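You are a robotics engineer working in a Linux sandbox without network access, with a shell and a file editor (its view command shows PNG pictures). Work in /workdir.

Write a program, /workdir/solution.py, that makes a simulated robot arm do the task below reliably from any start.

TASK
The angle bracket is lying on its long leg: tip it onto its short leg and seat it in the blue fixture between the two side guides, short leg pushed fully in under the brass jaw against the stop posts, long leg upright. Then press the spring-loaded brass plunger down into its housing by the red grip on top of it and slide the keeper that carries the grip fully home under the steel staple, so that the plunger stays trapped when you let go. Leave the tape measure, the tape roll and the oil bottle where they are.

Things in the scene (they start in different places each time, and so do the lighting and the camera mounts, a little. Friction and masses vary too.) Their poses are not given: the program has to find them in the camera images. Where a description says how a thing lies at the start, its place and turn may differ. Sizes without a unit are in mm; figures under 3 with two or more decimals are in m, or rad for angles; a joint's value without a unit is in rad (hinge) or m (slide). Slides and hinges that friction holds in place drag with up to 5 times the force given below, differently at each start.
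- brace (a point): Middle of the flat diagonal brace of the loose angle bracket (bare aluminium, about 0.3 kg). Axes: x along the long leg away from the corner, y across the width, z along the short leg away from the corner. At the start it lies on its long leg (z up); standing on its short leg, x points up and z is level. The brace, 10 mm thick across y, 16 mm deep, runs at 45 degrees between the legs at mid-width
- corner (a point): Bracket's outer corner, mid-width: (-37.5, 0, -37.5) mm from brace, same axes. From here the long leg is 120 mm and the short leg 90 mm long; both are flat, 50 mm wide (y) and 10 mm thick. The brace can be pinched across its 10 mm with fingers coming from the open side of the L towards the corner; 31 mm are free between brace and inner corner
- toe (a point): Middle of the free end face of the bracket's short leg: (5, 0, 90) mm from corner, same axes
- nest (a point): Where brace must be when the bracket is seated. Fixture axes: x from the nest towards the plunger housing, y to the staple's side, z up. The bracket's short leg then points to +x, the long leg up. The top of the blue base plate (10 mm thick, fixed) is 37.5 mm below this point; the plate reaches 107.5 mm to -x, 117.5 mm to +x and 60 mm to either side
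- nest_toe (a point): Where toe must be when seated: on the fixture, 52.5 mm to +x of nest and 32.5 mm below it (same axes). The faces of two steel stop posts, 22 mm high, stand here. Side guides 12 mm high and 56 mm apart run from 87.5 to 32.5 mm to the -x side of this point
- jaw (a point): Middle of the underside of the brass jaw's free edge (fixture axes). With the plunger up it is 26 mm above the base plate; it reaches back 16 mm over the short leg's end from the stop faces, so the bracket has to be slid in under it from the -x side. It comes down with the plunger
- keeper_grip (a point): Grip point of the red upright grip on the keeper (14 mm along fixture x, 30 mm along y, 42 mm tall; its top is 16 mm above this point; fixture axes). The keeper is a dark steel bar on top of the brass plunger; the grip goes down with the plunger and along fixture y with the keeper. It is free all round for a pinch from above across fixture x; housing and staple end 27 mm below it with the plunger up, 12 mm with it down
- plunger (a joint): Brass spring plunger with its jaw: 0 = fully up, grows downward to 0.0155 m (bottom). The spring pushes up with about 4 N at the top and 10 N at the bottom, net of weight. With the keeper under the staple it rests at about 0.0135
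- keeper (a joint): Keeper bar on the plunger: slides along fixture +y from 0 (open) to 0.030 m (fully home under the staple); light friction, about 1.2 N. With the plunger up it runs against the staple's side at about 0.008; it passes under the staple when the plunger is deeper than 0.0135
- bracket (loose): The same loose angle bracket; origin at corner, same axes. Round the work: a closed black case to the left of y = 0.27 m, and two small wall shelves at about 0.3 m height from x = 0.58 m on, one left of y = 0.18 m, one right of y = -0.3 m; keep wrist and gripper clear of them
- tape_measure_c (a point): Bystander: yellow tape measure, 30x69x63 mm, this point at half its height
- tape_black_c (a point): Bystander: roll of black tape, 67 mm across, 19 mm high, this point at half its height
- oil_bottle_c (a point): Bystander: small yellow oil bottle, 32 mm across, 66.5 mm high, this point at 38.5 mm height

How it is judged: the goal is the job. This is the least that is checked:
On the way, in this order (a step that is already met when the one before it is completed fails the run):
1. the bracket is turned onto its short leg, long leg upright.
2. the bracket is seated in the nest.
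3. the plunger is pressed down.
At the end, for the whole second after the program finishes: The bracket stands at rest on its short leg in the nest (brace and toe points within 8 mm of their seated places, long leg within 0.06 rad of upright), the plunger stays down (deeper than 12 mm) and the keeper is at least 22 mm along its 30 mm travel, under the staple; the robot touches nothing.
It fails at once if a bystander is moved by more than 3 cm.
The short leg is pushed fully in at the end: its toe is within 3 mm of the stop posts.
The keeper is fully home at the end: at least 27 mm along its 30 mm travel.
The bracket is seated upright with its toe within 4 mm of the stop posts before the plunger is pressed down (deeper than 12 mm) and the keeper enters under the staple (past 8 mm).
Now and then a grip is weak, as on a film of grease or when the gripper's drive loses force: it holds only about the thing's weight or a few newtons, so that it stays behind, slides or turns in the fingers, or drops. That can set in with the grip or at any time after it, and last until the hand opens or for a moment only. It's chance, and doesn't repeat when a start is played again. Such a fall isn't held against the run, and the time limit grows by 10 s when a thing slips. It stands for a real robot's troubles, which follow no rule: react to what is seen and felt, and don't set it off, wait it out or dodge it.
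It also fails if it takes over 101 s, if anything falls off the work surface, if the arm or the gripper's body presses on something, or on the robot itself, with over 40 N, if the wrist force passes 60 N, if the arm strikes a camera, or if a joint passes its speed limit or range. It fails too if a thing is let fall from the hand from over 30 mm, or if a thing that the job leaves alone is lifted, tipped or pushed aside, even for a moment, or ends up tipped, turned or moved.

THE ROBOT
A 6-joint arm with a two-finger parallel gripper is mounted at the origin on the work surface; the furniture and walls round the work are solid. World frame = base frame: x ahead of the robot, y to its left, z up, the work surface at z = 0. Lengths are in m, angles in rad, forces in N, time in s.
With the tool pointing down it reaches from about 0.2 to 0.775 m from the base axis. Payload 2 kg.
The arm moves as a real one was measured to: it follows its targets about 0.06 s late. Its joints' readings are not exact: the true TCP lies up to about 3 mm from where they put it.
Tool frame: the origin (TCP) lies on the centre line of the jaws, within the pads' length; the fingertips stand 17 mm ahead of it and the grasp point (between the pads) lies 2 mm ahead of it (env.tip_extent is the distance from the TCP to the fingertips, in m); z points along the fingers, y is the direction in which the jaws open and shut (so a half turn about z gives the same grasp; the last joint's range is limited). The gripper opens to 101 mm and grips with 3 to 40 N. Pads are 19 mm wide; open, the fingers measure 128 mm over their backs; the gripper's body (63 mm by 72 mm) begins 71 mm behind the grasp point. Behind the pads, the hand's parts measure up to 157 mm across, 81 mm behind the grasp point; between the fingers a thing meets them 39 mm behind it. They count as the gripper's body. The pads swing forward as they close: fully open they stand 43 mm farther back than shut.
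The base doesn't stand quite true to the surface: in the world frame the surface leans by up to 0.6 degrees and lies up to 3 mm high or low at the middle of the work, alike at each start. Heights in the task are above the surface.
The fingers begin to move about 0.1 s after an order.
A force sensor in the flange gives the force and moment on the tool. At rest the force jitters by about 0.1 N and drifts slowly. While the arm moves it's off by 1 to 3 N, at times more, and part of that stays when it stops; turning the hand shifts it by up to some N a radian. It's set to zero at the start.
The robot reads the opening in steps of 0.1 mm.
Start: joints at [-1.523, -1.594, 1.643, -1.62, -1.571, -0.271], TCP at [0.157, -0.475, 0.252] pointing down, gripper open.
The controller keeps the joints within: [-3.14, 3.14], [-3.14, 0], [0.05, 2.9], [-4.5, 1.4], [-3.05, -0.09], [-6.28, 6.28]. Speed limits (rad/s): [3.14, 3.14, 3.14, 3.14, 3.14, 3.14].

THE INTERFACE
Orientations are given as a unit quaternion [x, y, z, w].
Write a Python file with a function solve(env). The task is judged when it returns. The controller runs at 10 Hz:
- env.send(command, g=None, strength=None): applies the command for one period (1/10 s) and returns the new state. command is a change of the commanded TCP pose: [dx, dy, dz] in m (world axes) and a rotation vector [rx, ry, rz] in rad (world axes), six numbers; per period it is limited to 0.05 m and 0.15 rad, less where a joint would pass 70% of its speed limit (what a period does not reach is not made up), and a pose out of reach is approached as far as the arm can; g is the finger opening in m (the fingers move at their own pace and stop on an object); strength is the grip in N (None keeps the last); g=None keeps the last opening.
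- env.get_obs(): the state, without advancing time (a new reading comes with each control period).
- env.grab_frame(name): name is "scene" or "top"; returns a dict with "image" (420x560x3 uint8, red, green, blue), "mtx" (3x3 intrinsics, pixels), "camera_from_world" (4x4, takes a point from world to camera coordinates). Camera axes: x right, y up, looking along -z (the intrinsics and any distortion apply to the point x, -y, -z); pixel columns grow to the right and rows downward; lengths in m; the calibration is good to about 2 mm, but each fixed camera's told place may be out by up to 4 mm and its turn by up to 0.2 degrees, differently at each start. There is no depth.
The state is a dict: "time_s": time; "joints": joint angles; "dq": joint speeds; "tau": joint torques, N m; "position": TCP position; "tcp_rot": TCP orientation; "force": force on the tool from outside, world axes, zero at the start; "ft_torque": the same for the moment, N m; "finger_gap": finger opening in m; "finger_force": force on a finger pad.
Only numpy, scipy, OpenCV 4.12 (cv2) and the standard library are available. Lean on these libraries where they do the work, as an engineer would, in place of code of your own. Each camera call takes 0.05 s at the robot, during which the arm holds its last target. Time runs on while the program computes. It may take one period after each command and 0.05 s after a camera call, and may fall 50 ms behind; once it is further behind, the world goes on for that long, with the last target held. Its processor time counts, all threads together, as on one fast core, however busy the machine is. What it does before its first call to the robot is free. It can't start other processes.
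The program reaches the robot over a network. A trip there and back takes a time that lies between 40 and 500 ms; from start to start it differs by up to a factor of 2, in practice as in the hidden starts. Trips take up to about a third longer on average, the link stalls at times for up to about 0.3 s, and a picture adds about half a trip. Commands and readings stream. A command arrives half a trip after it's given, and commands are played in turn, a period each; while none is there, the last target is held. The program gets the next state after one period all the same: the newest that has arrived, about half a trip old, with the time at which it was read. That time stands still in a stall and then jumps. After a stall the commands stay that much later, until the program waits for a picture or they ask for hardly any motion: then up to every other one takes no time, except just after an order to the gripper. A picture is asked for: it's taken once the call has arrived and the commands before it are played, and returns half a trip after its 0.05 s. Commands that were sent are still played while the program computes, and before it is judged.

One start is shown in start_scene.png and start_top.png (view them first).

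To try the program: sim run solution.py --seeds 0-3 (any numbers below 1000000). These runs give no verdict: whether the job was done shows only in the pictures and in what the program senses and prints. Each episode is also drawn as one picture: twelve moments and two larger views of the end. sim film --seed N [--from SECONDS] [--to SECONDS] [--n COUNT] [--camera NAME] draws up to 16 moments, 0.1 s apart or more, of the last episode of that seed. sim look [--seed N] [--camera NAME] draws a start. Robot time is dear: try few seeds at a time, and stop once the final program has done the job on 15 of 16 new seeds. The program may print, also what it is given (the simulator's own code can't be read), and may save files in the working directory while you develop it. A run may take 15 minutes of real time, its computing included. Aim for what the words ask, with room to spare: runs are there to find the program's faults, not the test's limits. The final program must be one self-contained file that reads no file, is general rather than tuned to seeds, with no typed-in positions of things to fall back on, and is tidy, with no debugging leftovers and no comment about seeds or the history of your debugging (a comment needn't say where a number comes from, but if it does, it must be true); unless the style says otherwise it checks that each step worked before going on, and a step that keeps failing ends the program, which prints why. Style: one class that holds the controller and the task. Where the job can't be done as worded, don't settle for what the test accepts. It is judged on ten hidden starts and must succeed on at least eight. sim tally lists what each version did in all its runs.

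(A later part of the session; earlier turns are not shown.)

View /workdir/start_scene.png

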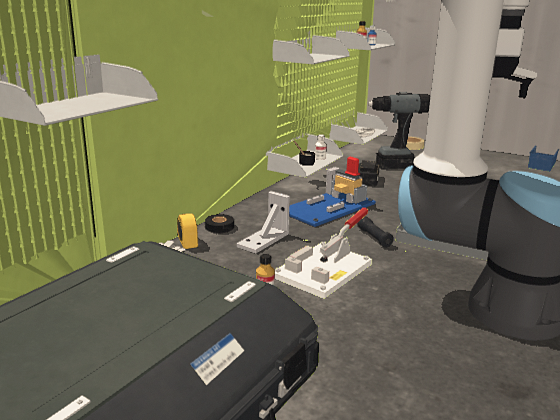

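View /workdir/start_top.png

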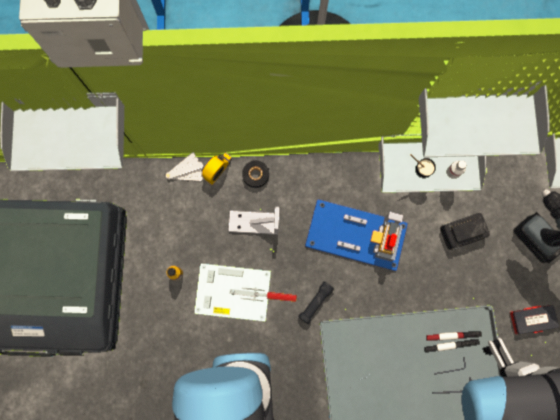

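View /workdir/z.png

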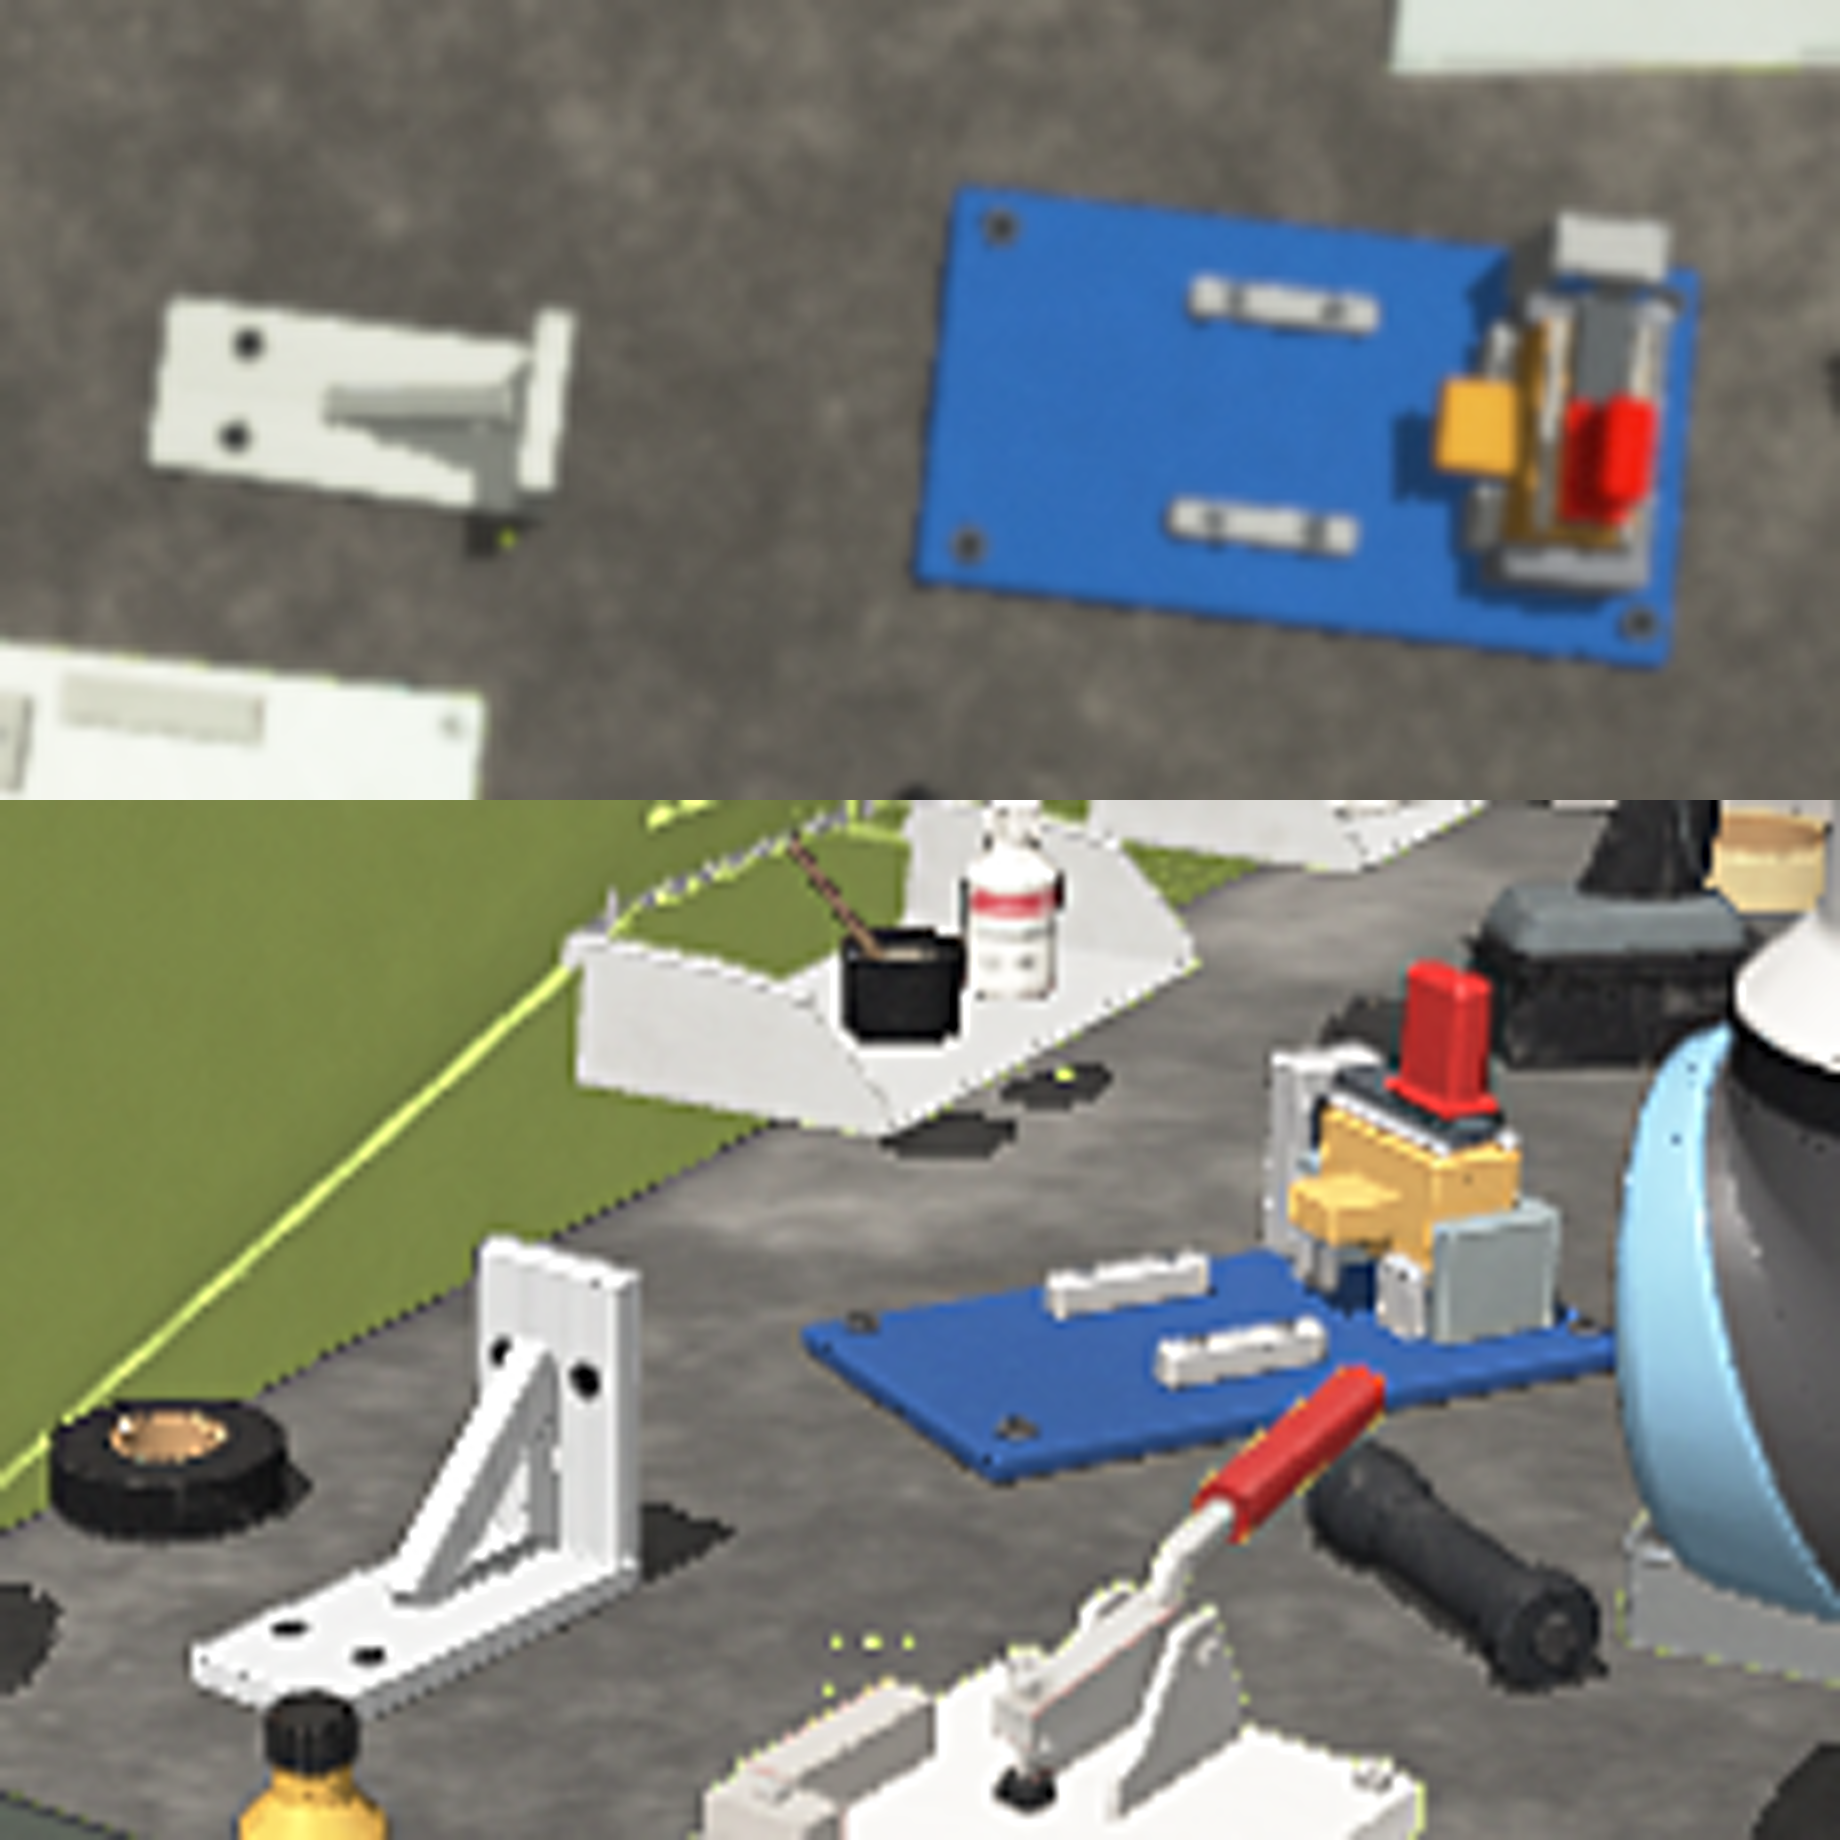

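```bash
cd /workdir; cat > geo.py <<'E'
import pickle,cv2,numpy as np
from scipy.spatial.transform import Rotation as Rot
np.set_printoptions(precision=4,suppress=True)
def fk(q):
    d=[.1625,0,0,.1333,.0997,.0996];a=[0,-.425,-.3922,0,0,0];al=[np.pi/2,0,0,np.pi/2,-np.pi/2,0]
    T=np.diag([-1.,-1,1,1]);o=[]
    for i in range(6):
        c,s,ca,sa=np.cos(q[i]),np.sin(q[i]),np.cos(al[i]),np.sin(al[i])
        T=T@np.array([[c,-s*ca,s*sa,a[i]*c],[s,c*ca,-c*sa,a[i]*s],[0,sa,ca,d[i]],[0,0,0,1]]);o.append(T)
    return o
if __name__=='__main__':
    o=fk([-1.523304, -1.5939  ,  1.643412, -1.6203  , -1.5708  , -0.271308])
    for T in o: print(T[:3,3])
    print(o[-1]); print(Rot.from_quat([ 8.10378789e-01, -5.85906323e-01, -4.03236528e-06, -2.10879528e-06]).as_matrix())
    d=pickle.load(open('data/s2.pk','rb'))
    for n in d:
        im=cv2.resize(d[n][0]['image'][:,:,::-1],None,fx=3,fy=3,interpolation=cv2.INTER_CUBIC)
        cv2.imwrite(n+'3.png',im)
E
python3 geo.py
```

View /workdir/top3.png

View /workdir/scene3.png

```text
[0.     0.     0.1625]
[-0.0005  0.0098  0.5874]
[ 0.0181 -0.3815  0.568 ]
[ 0.1513 -0.3751  0.568 ]
[ 0.156  -0.4747  0.568 ]
[ 0.156  -0.4747  0.4684]
[[-0.9496 -0.3134 -0.      0.156 ]
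 [-0.3134  0.9496  0.     -0.4747]
 [ 0.      0.     -1.      0.4684]
 [ 0.      0.      0.      1.    ]]
[[ 0.3134 -0.9496 -0.    ]
 [-0.9496 -0.3134  0.    ]
 [-0.      0.     -1.    ]]
```

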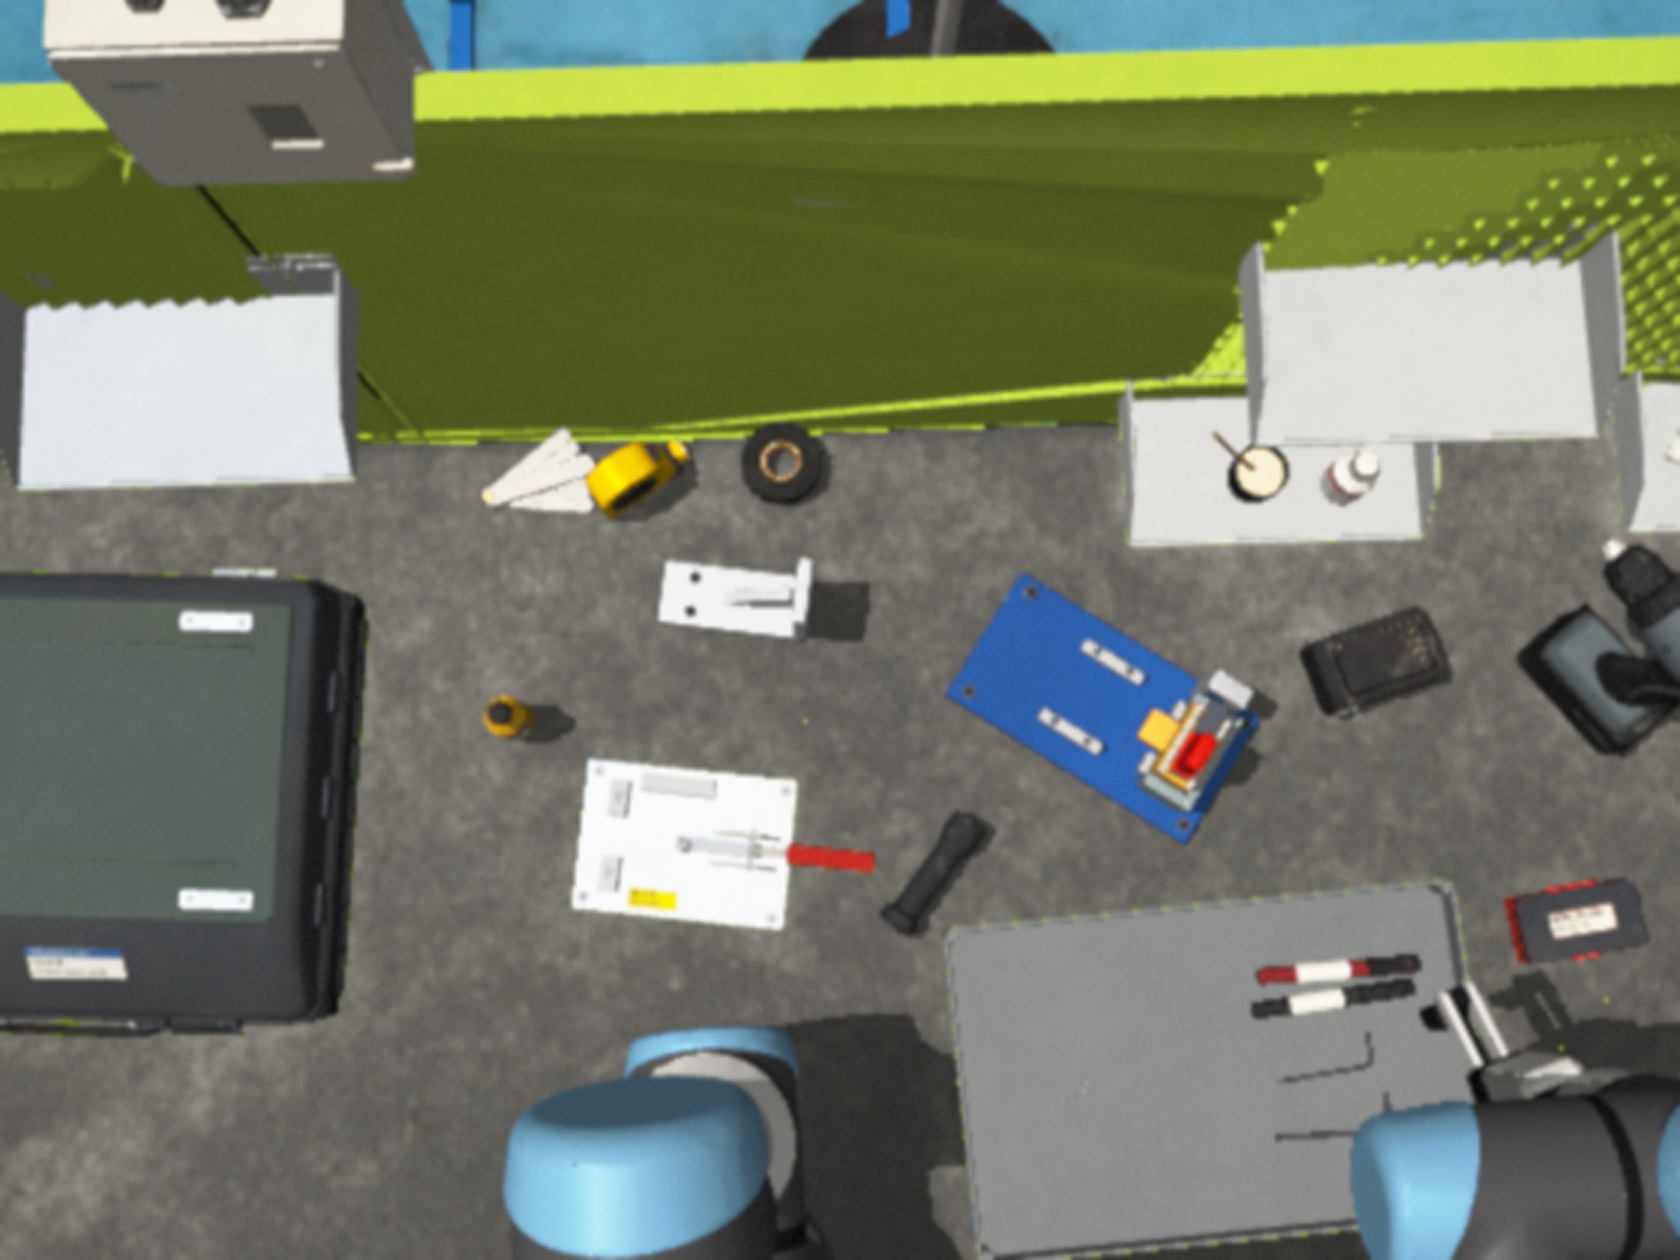

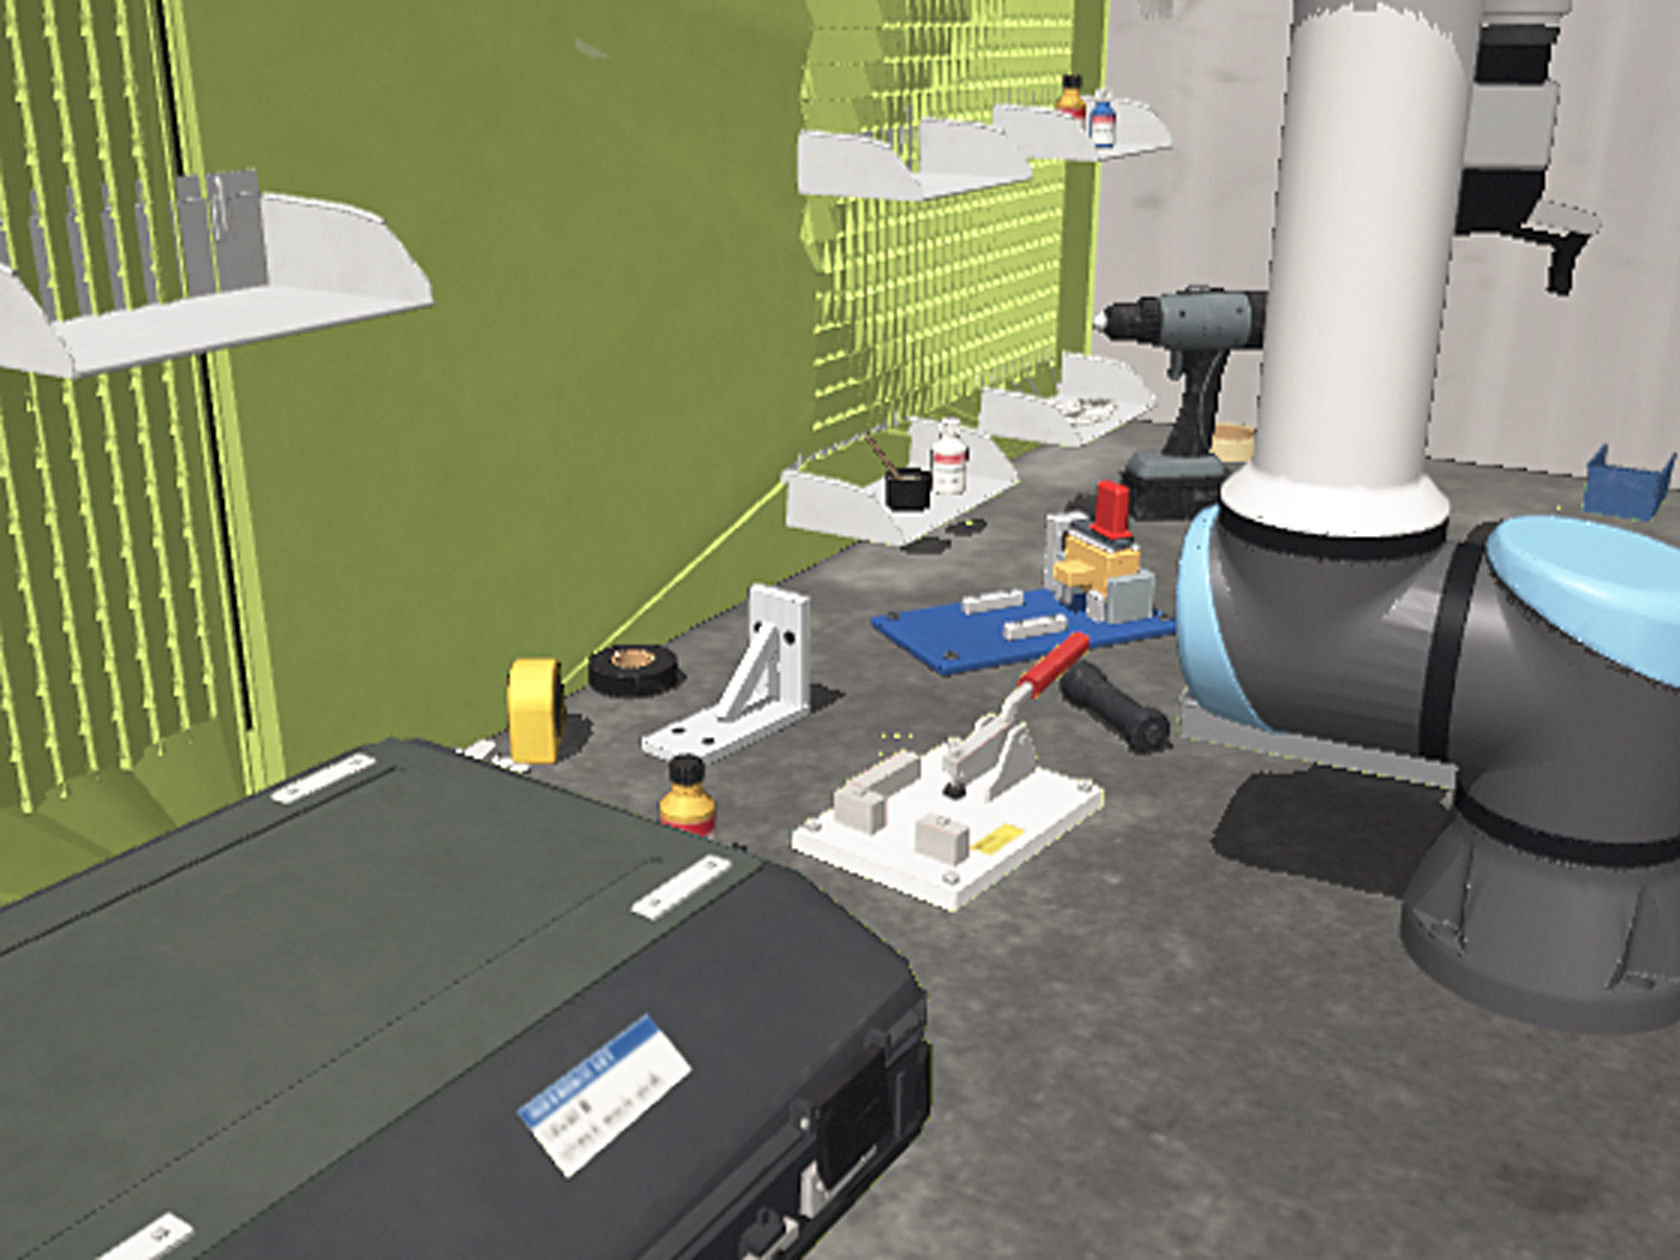

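```bash
cd /workdir; cat > tri.py <<'E'
import pickle,cv2,numpy as np
np.set_printoptions(precision=4,suppress=True)
d=pickle.load(open('data/s2.pk','rb'))
def P(n): f=d[n][0]; return f['mtx']@np.diag([1,-1,-1])@f['camera_from_world'][:3]
def tri(a,b):
    a=(np.array(a,float)+.5)/3-.5;b=(np.array(b,float)+.5)/3-.5
    X=cv2.triangulatePoints(P('top'),P('scene'),a,b)[:,0];X/=X[3]
    r=P('scene')@X
    return X[:3], r[:2]/r[2]-b
def pl(a,z):
    a=(np.array(a,float)+.5)/3-.5;M=P('top');H=np.c_[M[:,0],M[:,1],M[:,2]*z+M[:,3]];x=np.linalg.solve(H,[*a,1]);return x[:2]/x[2]
for k,a,b in [('shelfL',(353,479),(432,301)),('shelfL2',(20,488),(75,376)),('shelfR',(1255,443),(922,199)),('shelfRlow',(1131,546),(902,543)),('case',(216,621),(323,779)),('case2',(216,899),(681,887)),('handle',(872,862),(1083,638)),('grip',(1203,750),(1112,485)),('staple',(1230,688),(1067,517)),('plate',(1025,573),(872,622)),('plate2',(947,692),(944,668)),('wp',(588,759),(793,835)),('wp2',(783,929),(1103,791)),('bottle',(501,712),(686,762)),('brk',(666,562),(643,740)),('jaw',(1157,729),(1075,567)),('glue',(1366,465),(950,424))]:
    print(k,*tri(a,b))
for a in [(400,442),(700,437),(1100,423),(782,463),(635,480),(975,825),(900,920),(365,600),(950,930)]: print(a,pl(a,0))
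print('walltop',[ (z,pl((800,110),z)) for z in (.5,.6,.7,.8)])
E
python3 tri.py
```

```text
shelfL [0.5671 0.2187 0.3283] [-1.5044 -0.4366]
shelfL2 [0.5682 0.4316 0.3284] [-1.6107 -0.6387]
shelfR [ 0.5739 -0.3563  0.3246] [-0.6919 -0.0917]
shelfRlow [ 0.5689 -0.3269  0.039 ] [0.2157 0.0261]
case [0.513  0.3734 0.1283] [-1.447  -0.4061]
case2 [0.3073 0.3694 0.1277] [-1.6866 -0.2939]
handle [ 0.3207 -0.1111  0.0745] [-1.4568 -0.1021]
grip [ 0.3969 -0.3589  0.1082] [-0.5211 -0.032 ]
staple [ 0.4478 -0.3928  0.064 ] [-0.5285 -0.0394]
plate [ 0.5561 -0.2476 -0.0046] [-0.6023 -0.0783]
plate2 [ 0.4576 -0.1795 -0.0004] [-1.3782 -0.1512]
wp [0.4118 0.1126 0.0046] [-1.4056 -0.2052]
wp2 [ 0.2727 -0.0404  0.003 ] [-0.8542 -0.0506]
bottle [0.4454 0.1716 0.0695] [-0.9069 -0.1615]
brk [0.5723 0.0468 0.0033] [-1.1599 -0.2232]
jaw [ 0.4188 -0.3397  0.04  ] [-1.1271 -0.0824]
glue [ 0.6127 -0.4993  0.1012] [-0.4093 -0.0463]
(400, 442) [0.6835 0.2683]
(700, 437) [0.6799 0.0181]
(1100, 423) [ 0.6813 -0.3149]
(782, 463) [ 0.6555 -0.0496]
(635, 480) [0.6449 0.0728]
(975, 825) [ 0.3519 -0.1963]
(900, 920) [ 0.2784 -0.1333]
(365, 600) [0.5506 0.2964]
(950, 930) [ 0.2694 -0.1728]
walltop [(0.5, array([ 0.7266, -0.0711])), (0.6, array([ 0.6788, -0.0706])), (0.7, array([ 0.6309, -0.0701])), (0.8, array([ 0.5831, -0.0697]))]
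```

```bash
cd /workdir; cat > solution.py <<'E'
"""Tip an angle bracket onto its short leg, seat it in the fixture and lock the plunger."""
import itertools

import cv2
import numpy as np
from scipy.ndimage import map_coordinates
from scipy.optimize import least_squares
from scipy.spatial.transform import Rotation, Slerp

MM = 1e-3
X, Y, Z = np.eye(3)


def pose(position=(0, 0, 0), rotvec=(0, 0, 0)):
    """4x4 pose from a position and a rotation vector."""
    T = np.eye(4)
    T[:3, :3] = Rotation.from_rotvec(rotvec).as_matrix()
    T[:3, 3] = position
    return T


def moved(T, shift=(0, 0, 0), rotvec=(0, 0, 0)):
    """Pose T shifted, and turned about its own origin, in world axes."""
    out = pose(T[:3, 3] + shift, rotvec)
    out[:3, :3] = out[:3, :3] @ T[:3, :3]
    return out


def apply(T, points):
    return np.asarray(points) @ T[:3, :3].T + T[:3, 3]


def turn_between(A, B):
    """World rotation vector that takes the orientation of A to that of B."""
    return Rotation.from_matrix(B[:3, :3] @ A[:3, :3].T).as_rotvec()


def heading(direction):
    return np.arctan2(direction[1], direction[0])


def box(x, y, z):
    """The eight corners (m) of a box given by its ranges in mm."""
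    return np.array(list(itertools.product(x, y, z))) * MM


# Bracket, in bracket axes with the origin in the middle of the brace.
BRACKET = [box((-37.5, 82.5), (-25, 25), (-37.5, -27.5)),
           box((-37.5, -27.5), (-25, 25), (-37.5, 52.5)),
           apply(pose(rotvec=Y * np.pi / 4), box((-39, 39), (-5, 5), (-8, 8)))]
LYING = pose(37.5 * MM * Z)
STANDING = pose(37.5 * MM * Z, np.pi * (X + Z) / np.sqrt(2))
ON_SIDE = [pose(25 * MM * Z, side * X * np.pi / 2) for side in (1, -1)]

# Fixture, in fixture axes with the origin on the work surface below the nest.
PLATE = box((-107.5, 117.5), (-60, 60), (0, 10))
GUIDES = [box((-35, 20), (28, 38), (10, 22)), box((-35, 20), (-38, -28), (10, 22))]
TOWER = box((36, 105), (-45, 60), (10, 72))
RED_GRIP = box((-7, 7), (-15, 15), (-26, 16))
GRIP_POINT = np.array([85, -10, 99]) * MM


class BracketTask:
    def __init__(self, env):
        self.env = env
        self.frames = {}
        self.scene_shift = np.zeros(2)

    # ------------------------------------------------------------------ vision

    def take_pictures(self):
        for name in ("top", "scene"):
            frame = self.env.grab_frame(name)
            r, g, b = cv2.split(frame["image"].astype(np.float32))
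            self.frames[name] = {
                "P": frame["mtx"] @ np.diag([1, -1, -1]) @ frame["camera_from_world"][:3],
                "white": np.minimum(np.minimum(r, g), b),
                "blue": np.maximum(b - r, 0),
                "red": np.maximum(r - 2 * g, 0),
                "colour": np.maximum(np.maximum(r, g), b) - np.minimum(np.minimum(r, g), b)}

    def project(self, name, points):
        P = self.frames[name]["P"]
        h = points @ P[:, :3].T + P[:, 3]
        return h[..., :2] / h[..., 2:] + (self.scene_shift if name == "scene" else 0)

    def back_project(self, pixels, height):
        """World xy of top-camera pixels that show things at the given height."""
        P = self.frames["top"]["P"]
        H = np.column_stack([P[:, 0], P[:, 1], P[:, 2] * height + P[:, 3]])
        return cv2.perspectiveTransform(np.asarray(pixels, float)[None], np.linalg.inv(H))[0]

    def silhouette(self, name, boxes):
        """Image mask of boxes given in world coordinates."""
        mask = np.zeros(self.frames[name]["white"].shape, np.uint8)
        for corners in boxes:
            hull = cv2.convexHull(np.round(16 * self.project(name, corners)).astype(np.int32))
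            cv2.fillConvexPoly(mask, hull, 1, shift=4)
        return mask

    def outline(self, name, boxes, T, clutter):
        """Model points on the visible outline of a body at pose T, with outward image normals."""
        points, normals = [], []
        for corners in boxes:
            pixels = self.project(name, apply(T, corners))
            ring = cv2.convexHull(pixels.astype(np.float32), returnPoints=False)[:, 0]
            for i, j in zip(ring, np.roll(ring, -1)):
                du, dv = pixels[j] - pixels[i]
                length = np.hypot(du, dv)
                along = np.linspace(0, 1, int(length / 1.5) + 2)[1:-1, None]
                points.append(corners[i] + along * (corners[j] - corners[i]))
                normals.append(np.tile([dv / length, -du / length], (len(along), 1)))
        points, normals = np.vstack(points), np.vstack(normals)
        covered = self.silhouette(name, [apply(T, c) for c in boxes] + list(clutter))
        outside = self.project(name, apply(T, points)) + 2 * normals
        free = map_coordinates(covered, outside.T[::-1], order=0, cval=1) == 0
        return points[free], normals[free]

    def find_edges(self, name, channel, pixels, normals, reach):
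        """Distance along each normal to the strongest fall of the channel, and its contrast."""
        steps = np.arange(-reach - 1, reach + 1.01, 0.25)
        probes = pixels[:, None] + steps[:, None] * normals[:, None]
        profile = map_coordinates(self.frames[name][channel], probes.T[::-1], order=1).T
        fall, steps = profile[:, :-8] - profile[:, 8:], steps[4:-4]
        best = np.argmax(fall * (1 - 0.3 * (steps / reach) ** 2), axis=1)
        contrast = fall[np.arange(len(best)), best]
        weight = np.maximum(fall - 0.7 * contrast[:, None], 0) + 1e-6
        weight *= np.abs(steps - steps[best, None]) <= 1
        return weight @ steps / weight.sum(axis=1), contrast

    def fit(self, boxes, T, channel, axes, clutter=(), reaches=(4, 3, 2), shift_sigma=1.5):
        """Fit a body's outline to the edges in both pictures.

        axes holds the free motions (shift and rotation vector, world axes), one per row. The
        scene picture may shift against the top one by about shift_sigma pixels. Returns the
        pose, the share of the outline that each camera confirms, and the scene shift.
        """
        shift = np.zeros(2)
        for reach in reaches:
            edges = []
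            for name in self.frames:
                points, normals = self.outline(name, boxes, T, clutter)
                pixels = self.project(name, apply(T, points)) + shift * (name == "scene")
                offset, contrast = self.find_edges(name, channel, pixels, normals, reach)
                edges.append((name, points, normals, pixels + offset[:, None] * normals,
                              contrast > 15))

            def errors(p):
                trial = moved(T, *np.split(p[2:] @ axes, 2))
                return [np.sum((self.project(name, apply(trial, points))
                                + p[:2] * (name == "scene") - found) * normals, axis=1)[clear]
                        for name, points, normals, found, clear in edges]

            start = np.r_[shift, np.zeros(len(axes))]
            p = least_squares(lambda p: np.concatenate([*errors(p), p[:2] / shift_sigma]), start,
                              loss="cauchy", f_scale=reach / 4, x_scale="jac", ftol=1e-3).x
            support = [np.sum(np.abs(e) < 1) / max(len(edge[1]), 1)
                       for e, edge in zip(errors(p), edges)]
            T, shift = moved(T, *np.split(p[2:] @ axes, 2)), p[:2]
        return T, np.array(support), shift

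    def find_fixture(self):
        """Locate the blue plate and register the scene camera on it."""
        blue = (self.frames["top"]["blue"] > 50).astype(np.uint8)
        best = None
        for contour in cv2.findContours(blue, cv2.RETR_EXTERNAL, cv2.CHAIN_APPROX_NONE)[0]:
            corners = self.back_project(contour[:, 0], PLATE[:, 2].max()) / MM
            centre, size, angle = cv2.minAreaRect(corners.astype(np.float32))
            if np.abs(np.sort(size) - (120, 225)).max() > 20:
                continue
            angle = np.radians(angle + 90 * (size[0] < size[1]))
            for yaw in (angle, angle + np.pi):
                T = pose(np.r_[centre, 0] * MM, yaw * Z) @ pose(-PLATE.mean(axis=0) * X)
                grip = self.silhouette("top", [apply(T, RED_GRIP + GRIP_POINT)])
                redness = cv2.mean(self.frames["top"]["red"], grip)[0]
                if best is None or redness > best[0]:
                    best = redness, T
        if best is None or best[0] < 20:
            raise RuntimeError("the blue fixture with its red grip is not in view")
        T = best[1]
        tower = [apply(T, TOWER), apply(T, RED_GRIP + GRIP_POINT)]
        self.fixture, support, self.scene_shift = self.fit(
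            [PLATE], T, "blue", np.eye(6)[[0, 1, 5]], tower, (6, 4, 2, 2), shift_sigma=10)
        if support[0] < 0.7:
            raise RuntimeError("the fixture's plate does not match its outline")
        return support

    def settled(self, T):
        """Bracket pose T raised or lowered until it rests on the surface or on the plate."""
        corners = apply(T, np.vstack(BRACKET))
        local = apply(np.linalg.inv(self.fixture), corners)[:, :2]
        low, high = PLATE.min(axis=0), PLATE.max(axis=0)
        over_plate = np.all((local > low[:2]) & (local < high[:2]), axis=1)
        return moved(T, Z * np.max(over_plate * high[2] - corners[:, 2]))

    def bracket_guesses(self, centre, radius, rests):
        """Best template matches in the top picture for the bracket in the given resting poses."""
        white = self.frames["top"]["white"]
        origin, beside = self.project("top", np.array([[*centre, 0], [*centre, 0] + Y * radius]))
        half, span = 48, int(np.linalg.norm(beside - origin))
        size = 2 * (half + span) + 1
        origin = np.round(origin)
        window = cv2.getRectSubPix(white, (size, size), origin)
        matches = []
        for rest, yaw in itertools.product(rests, np.radians(np.arange(0, 360, 10))):
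            T = pose([*centre, 0], yaw * Z) @ rest
            shape = self.silhouette("top", [apply(T, c) for c in BRACKET])
            shape = cv2.getRectSubPix(shape, (2 * half + 1,) * 2, origin)
            rim = cv2.dilate(shape, np.ones((7, 7), np.uint8)) - shape
            template = (shape / shape.sum() - rim / rim.sum()).astype(np.float32)
            _, score, _, place = cv2.minMaxLoc(cv2.matchTemplate(window, template, cv2.TM_CCORR))
            start, end = self.back_project([origin, origin + place - span], 0)
            matches.append((score, moved(T, np.r_[end - start, 0])))
        guesses = []
        for _, T in sorted(matches, key=lambda match: -match[0]):
            if all(np.linalg.norm(turn_between(T, other)) > 0.4 for other in guesses):
                guesses.append(T)
        return guesses[:8]

    def fit_bracket(self, guess):
        """Refine a resting pose; a lean is kept only if it explains the pictures better."""
        clutter = [apply(self.fixture, c) for c in GUIDES]
        planar = np.eye(6)[[0, 1, 5]]
        level, support, _ = self.fit(BRACKET, self.settled(guess), "white", planar, clutter)
        return level, support

    def find_bracket(self, centre, radius, rests):
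        fits = [self.fit_bracket(T) for T in self.bracket_guesses(centre, radius, rests)]
        return sorted(fits, key=lambda f: -f[1].sum())
E
cat > tv.py <<'E'
import pickle,cv2,numpy as np,time
from solution import *
np.set_printoptions(precision=2,suppress=True,linewidth=200)
class Env:
    def __init__(s,d): s.d=d
    def grab_frame(s,n): return s.d[n][0]
for i in range(12):
    b=BracketTask(Env(pickle.load(open(f'data/s{i}.pk','rb'))))
    t=time.process_time();b.take_pictures(); s=b.find_fixture();t1=time.process_time()
    F=b.fixture
    fits=b.find_bracket((.45,0),.25,[LYING]);t2=time.process_time()
    B=fits[0][0]
    G,sg,sh=b.fit([RED_GRIP],F@pose(GRIP_POINT),'red',np.eye(6)[:3],shift_sigma=.05,reaches=(6,4,3,2))
    print(i,'F',F[:2,3]*1e3,round(np.degrees(heading(F[:3,0])),1),s,b.scene_shift,'B',B[:2,3]*1e3,round(np.degrees(heading(B[:3,0])),1),fits[0][1],np.array([f[1].sum() for f in fits]),'G',(np.linalg.inv(F)@G)[:3,3]*1e3,G[:2,3],sg,round(t1-t,2),round(t2-t1,2))
E
python3 tv.py
```

```text
0 F [ 458.52 -289.56] -119.0 [1.   0.56] [4.2  0.35] B [500.7   35.36] 107.4 [0.98 0.71] [1.7  1.18 1.14 0.82 0.69 0.63 0.35 0.28] G [ 74.39 -10.64  98.88] [ 0.41 -0.35] [0.9  0.68] 0.03 0.17
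1 F [ 463.11 -293.41] -97.6 [1.   0.65] [-1.05 -0.  ] B [469.37 -37.67] 81.0 [0.95 0.95] [1.91 1.11 1.04 0.85 0.48 0.43 0.37 0.29] G [ 74.42 -12.43  97.82] [ 0.44 -0.37] [0.9  0.79] 0.03 0.16
2 F [ 447.61 -298.6 ] -123.9 [1.   0.56] [1.8  2.19] B [537.52 -29.6 ] 81.1 [0.95 0.84] [1.79 1.15 1.1  0.89 0.73 0.44 0.39 0.36] G [ 74.84 -11.32  98.65] [ 0.4  -0.35] [0.93 0.7 ] 0.02 0.16
3 F [ 476.82 -308.38] -109.1 [1.   0.67] [-1.12 -1.5 ] B [458.95  18.76] 77.8 [0.81 0.72] [1.52 1.47 1.18 1.13 0.7  0.49 0.36 0.36] G [ 73.62 -10.81  99.92] [ 0.44 -0.37] [0.93 0.69] 0.02 0.16
4 F [ 478.85 -280.51] -104.3 [1.   0.51] [-1.46 -4.21] B [456.74 -48.3 ] 77.9 [0.94 0.74] [1.68 1.57 1.2  0.75 0.67 0.46 0.41 0.31] G [ 74.9  -11.66  92.86] [ 0.45 -0.35] [0.9  0.69] 0.02 0.16
5 F [ 471.43 -231.07] -95.6 [1.   0.61] [-0.7  -4.04] B [493.93 -16.1 ] 107.2 [0.89 0.42] [1.31 1.3  1.13 0.79 0.62 0.46 0.44 0.32] G [75.19 -7.85 92.14] [ 0.46 -0.31] [0.71 0.67] 0.02 0.16
6 F [ 490.82 -307.37] -112.7 [1.   0.62] [ 1.62 -2.35] B [540.22   8.64] 81.1 [0.78 0.91] [1.69 1.11 1.03 0.81 0.57 0.47 0.35 0.3 ] G [74.65 -3.61 95.52] [ 0.46 -0.37] [0.57 0.71] 0.02 0.16
7 F [ 467.48 -301.76] -117.0 [1.  0.6] [ 2.47 -1.72] B [491.   -48.08] 104.7 [0.93 0.44] [1.37 1.3  1.08 0.76 0.64 0.44 0.43 0.42] G [ 75.64 -11.01  92.97] [ 0.42 -0.36] [0.87 0.47] 0.02 0.17
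8 F [ 460.86 -300.27] -104.0 [0.99 0.6 ] [ 0.42 -3.87] B [473.78  22.57] 95.3 [0.93 0.63] [1.56 1.54 1.14 1.14 0.89 0.43 0.42 0.38] G [ 75.02 -10.89  93.99] [ 0.43 -0.37] [0.87 0.64] 0.02 0.16
9 F [ 453.9  -230.53] -95.8 [1.   0.68] [3.91 0.49] B [551.85  36.34] 106.3 [0.94 0.5 ] [1.43 1.19 1.04 0.78 0.62 0.44 0.4  0.39] G [ 73.93 -12.67  99.71] [ 0.43 -0.3 ] [0.93 0.7 ] 0.02 0.16
10 F [ 479.33 -267.24] -110.3 [1.   0.46] [ 0.82 -0.88] B [468.99 -32.73] 90.5 [1.   0.98] [1.98 1.13 1.12 1.11 0.86 0.48 0.39 0.32] G [ 74.65 -11.26  99.5 ] [ 0.44 -0.33] [0.89 0.78] 0.02 0.16
11 F [ 424.22 -312.06] -100.3 [1.   0.71] [-0.59 -0.93] B [484.17  10.02] 90.9 [1.   0.81] [1.81 1.22 1.11 0.95 0.85 0.46 0.42 0.33] G [ 74.19 -11.73  99.32] [ 0.4  -0.38] [0.9  0.76] 0.02 0.16
```

```bash
cd /workdir; cat > ov.py <<'E'
import cv2,numpy as np
from solution import *
def overlay(b,raw,name,items,centre,half=(60,45),k=4):
    c=np.round(b.project(name,np.array(centre))).astype(int)
    im=cv2.getRectSubPix(raw[:,:,::-1].copy(),(2*half[0]+1,2*half[1]+1),c.astype(float))
    im=cv2.resize(im,None,fx=k,fy=k,interpolation=cv2.INTER_CUBIC)
    for boxes,T,col in items:
        p,n=b.outline(name,boxes,T,[])
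        for u in (b.project(name,apply(T,p))-c+half+.5)*k-.5: cv2.circle(im,tuple(np.round(u).astype(int)),1,col,-1)
    return im
E
cat > tv2.py <<'E'
import pickle,sys
from ov import *
class Env:
    def __init__(s,d): s.d=d
    def grab_frame(s,n): return s.d[n][0]
rows=[]
for i in map(int,sys.argv[1:]):
    d=pickle.load(open(f'data/s{i}.pk','rb'))
    b=BracketTask(Env(d));b.take_pictures(); s=b.find_fixture();F=b.fixture
    fits=b.find_bracket((.45,0),.25,[LYING]);B=fits[0][0]
    it=[([PLATE],F,(0,255,255)),(GUIDES,F,(0,0,255)),([TOWER],F,(255,0,255)),([RED_GRIP+GRIP_POINT],F,(0,255,0)),(BRACKET,B,(0,0,255))]
    rows.append(np.hstack([overlay(b,d[n][0]['image'],n,it,c) for c in (F[:3,3]+[0,0,.03],B[:3,3]) for n in ('top','scene')]))
    print([(f[0][:2,3].round(3),round(np.degrees(heading(f[0][:3,0]))),f[1].round(2)) for f in fits[:2]])
cv2.imwrite('z.png',np.vstack(rows))
E
sed -i 's/\[85, -10, 99\]/[74.5, -11.5, 99]/' solution.py; python3 tv2.py 3 4 5 7
```

View /workdir/z.png

```text
[(array([0.459, 0.019]), 78, array([0.81, 0.72])), (array([0.459, 0.018]), 77, array([0.81, 0.66]))]
[(array([ 0.457, -0.048]), 78, array([0.94, 0.74])), (array([ 0.457, -0.048]), 79, array([0.96, 0.6 ]))]
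[(array([ 0.494, -0.016]), 107, array([0.89, 0.42])), (array([0.482, 0.024]), -73, array([0.81, 0.49]))]
[(array([ 0.491, -0.048]), 105, array([0.93, 0.44])), (array([ 0.48 , -0.006]), -75, array([0.77, 0.52]))]
```

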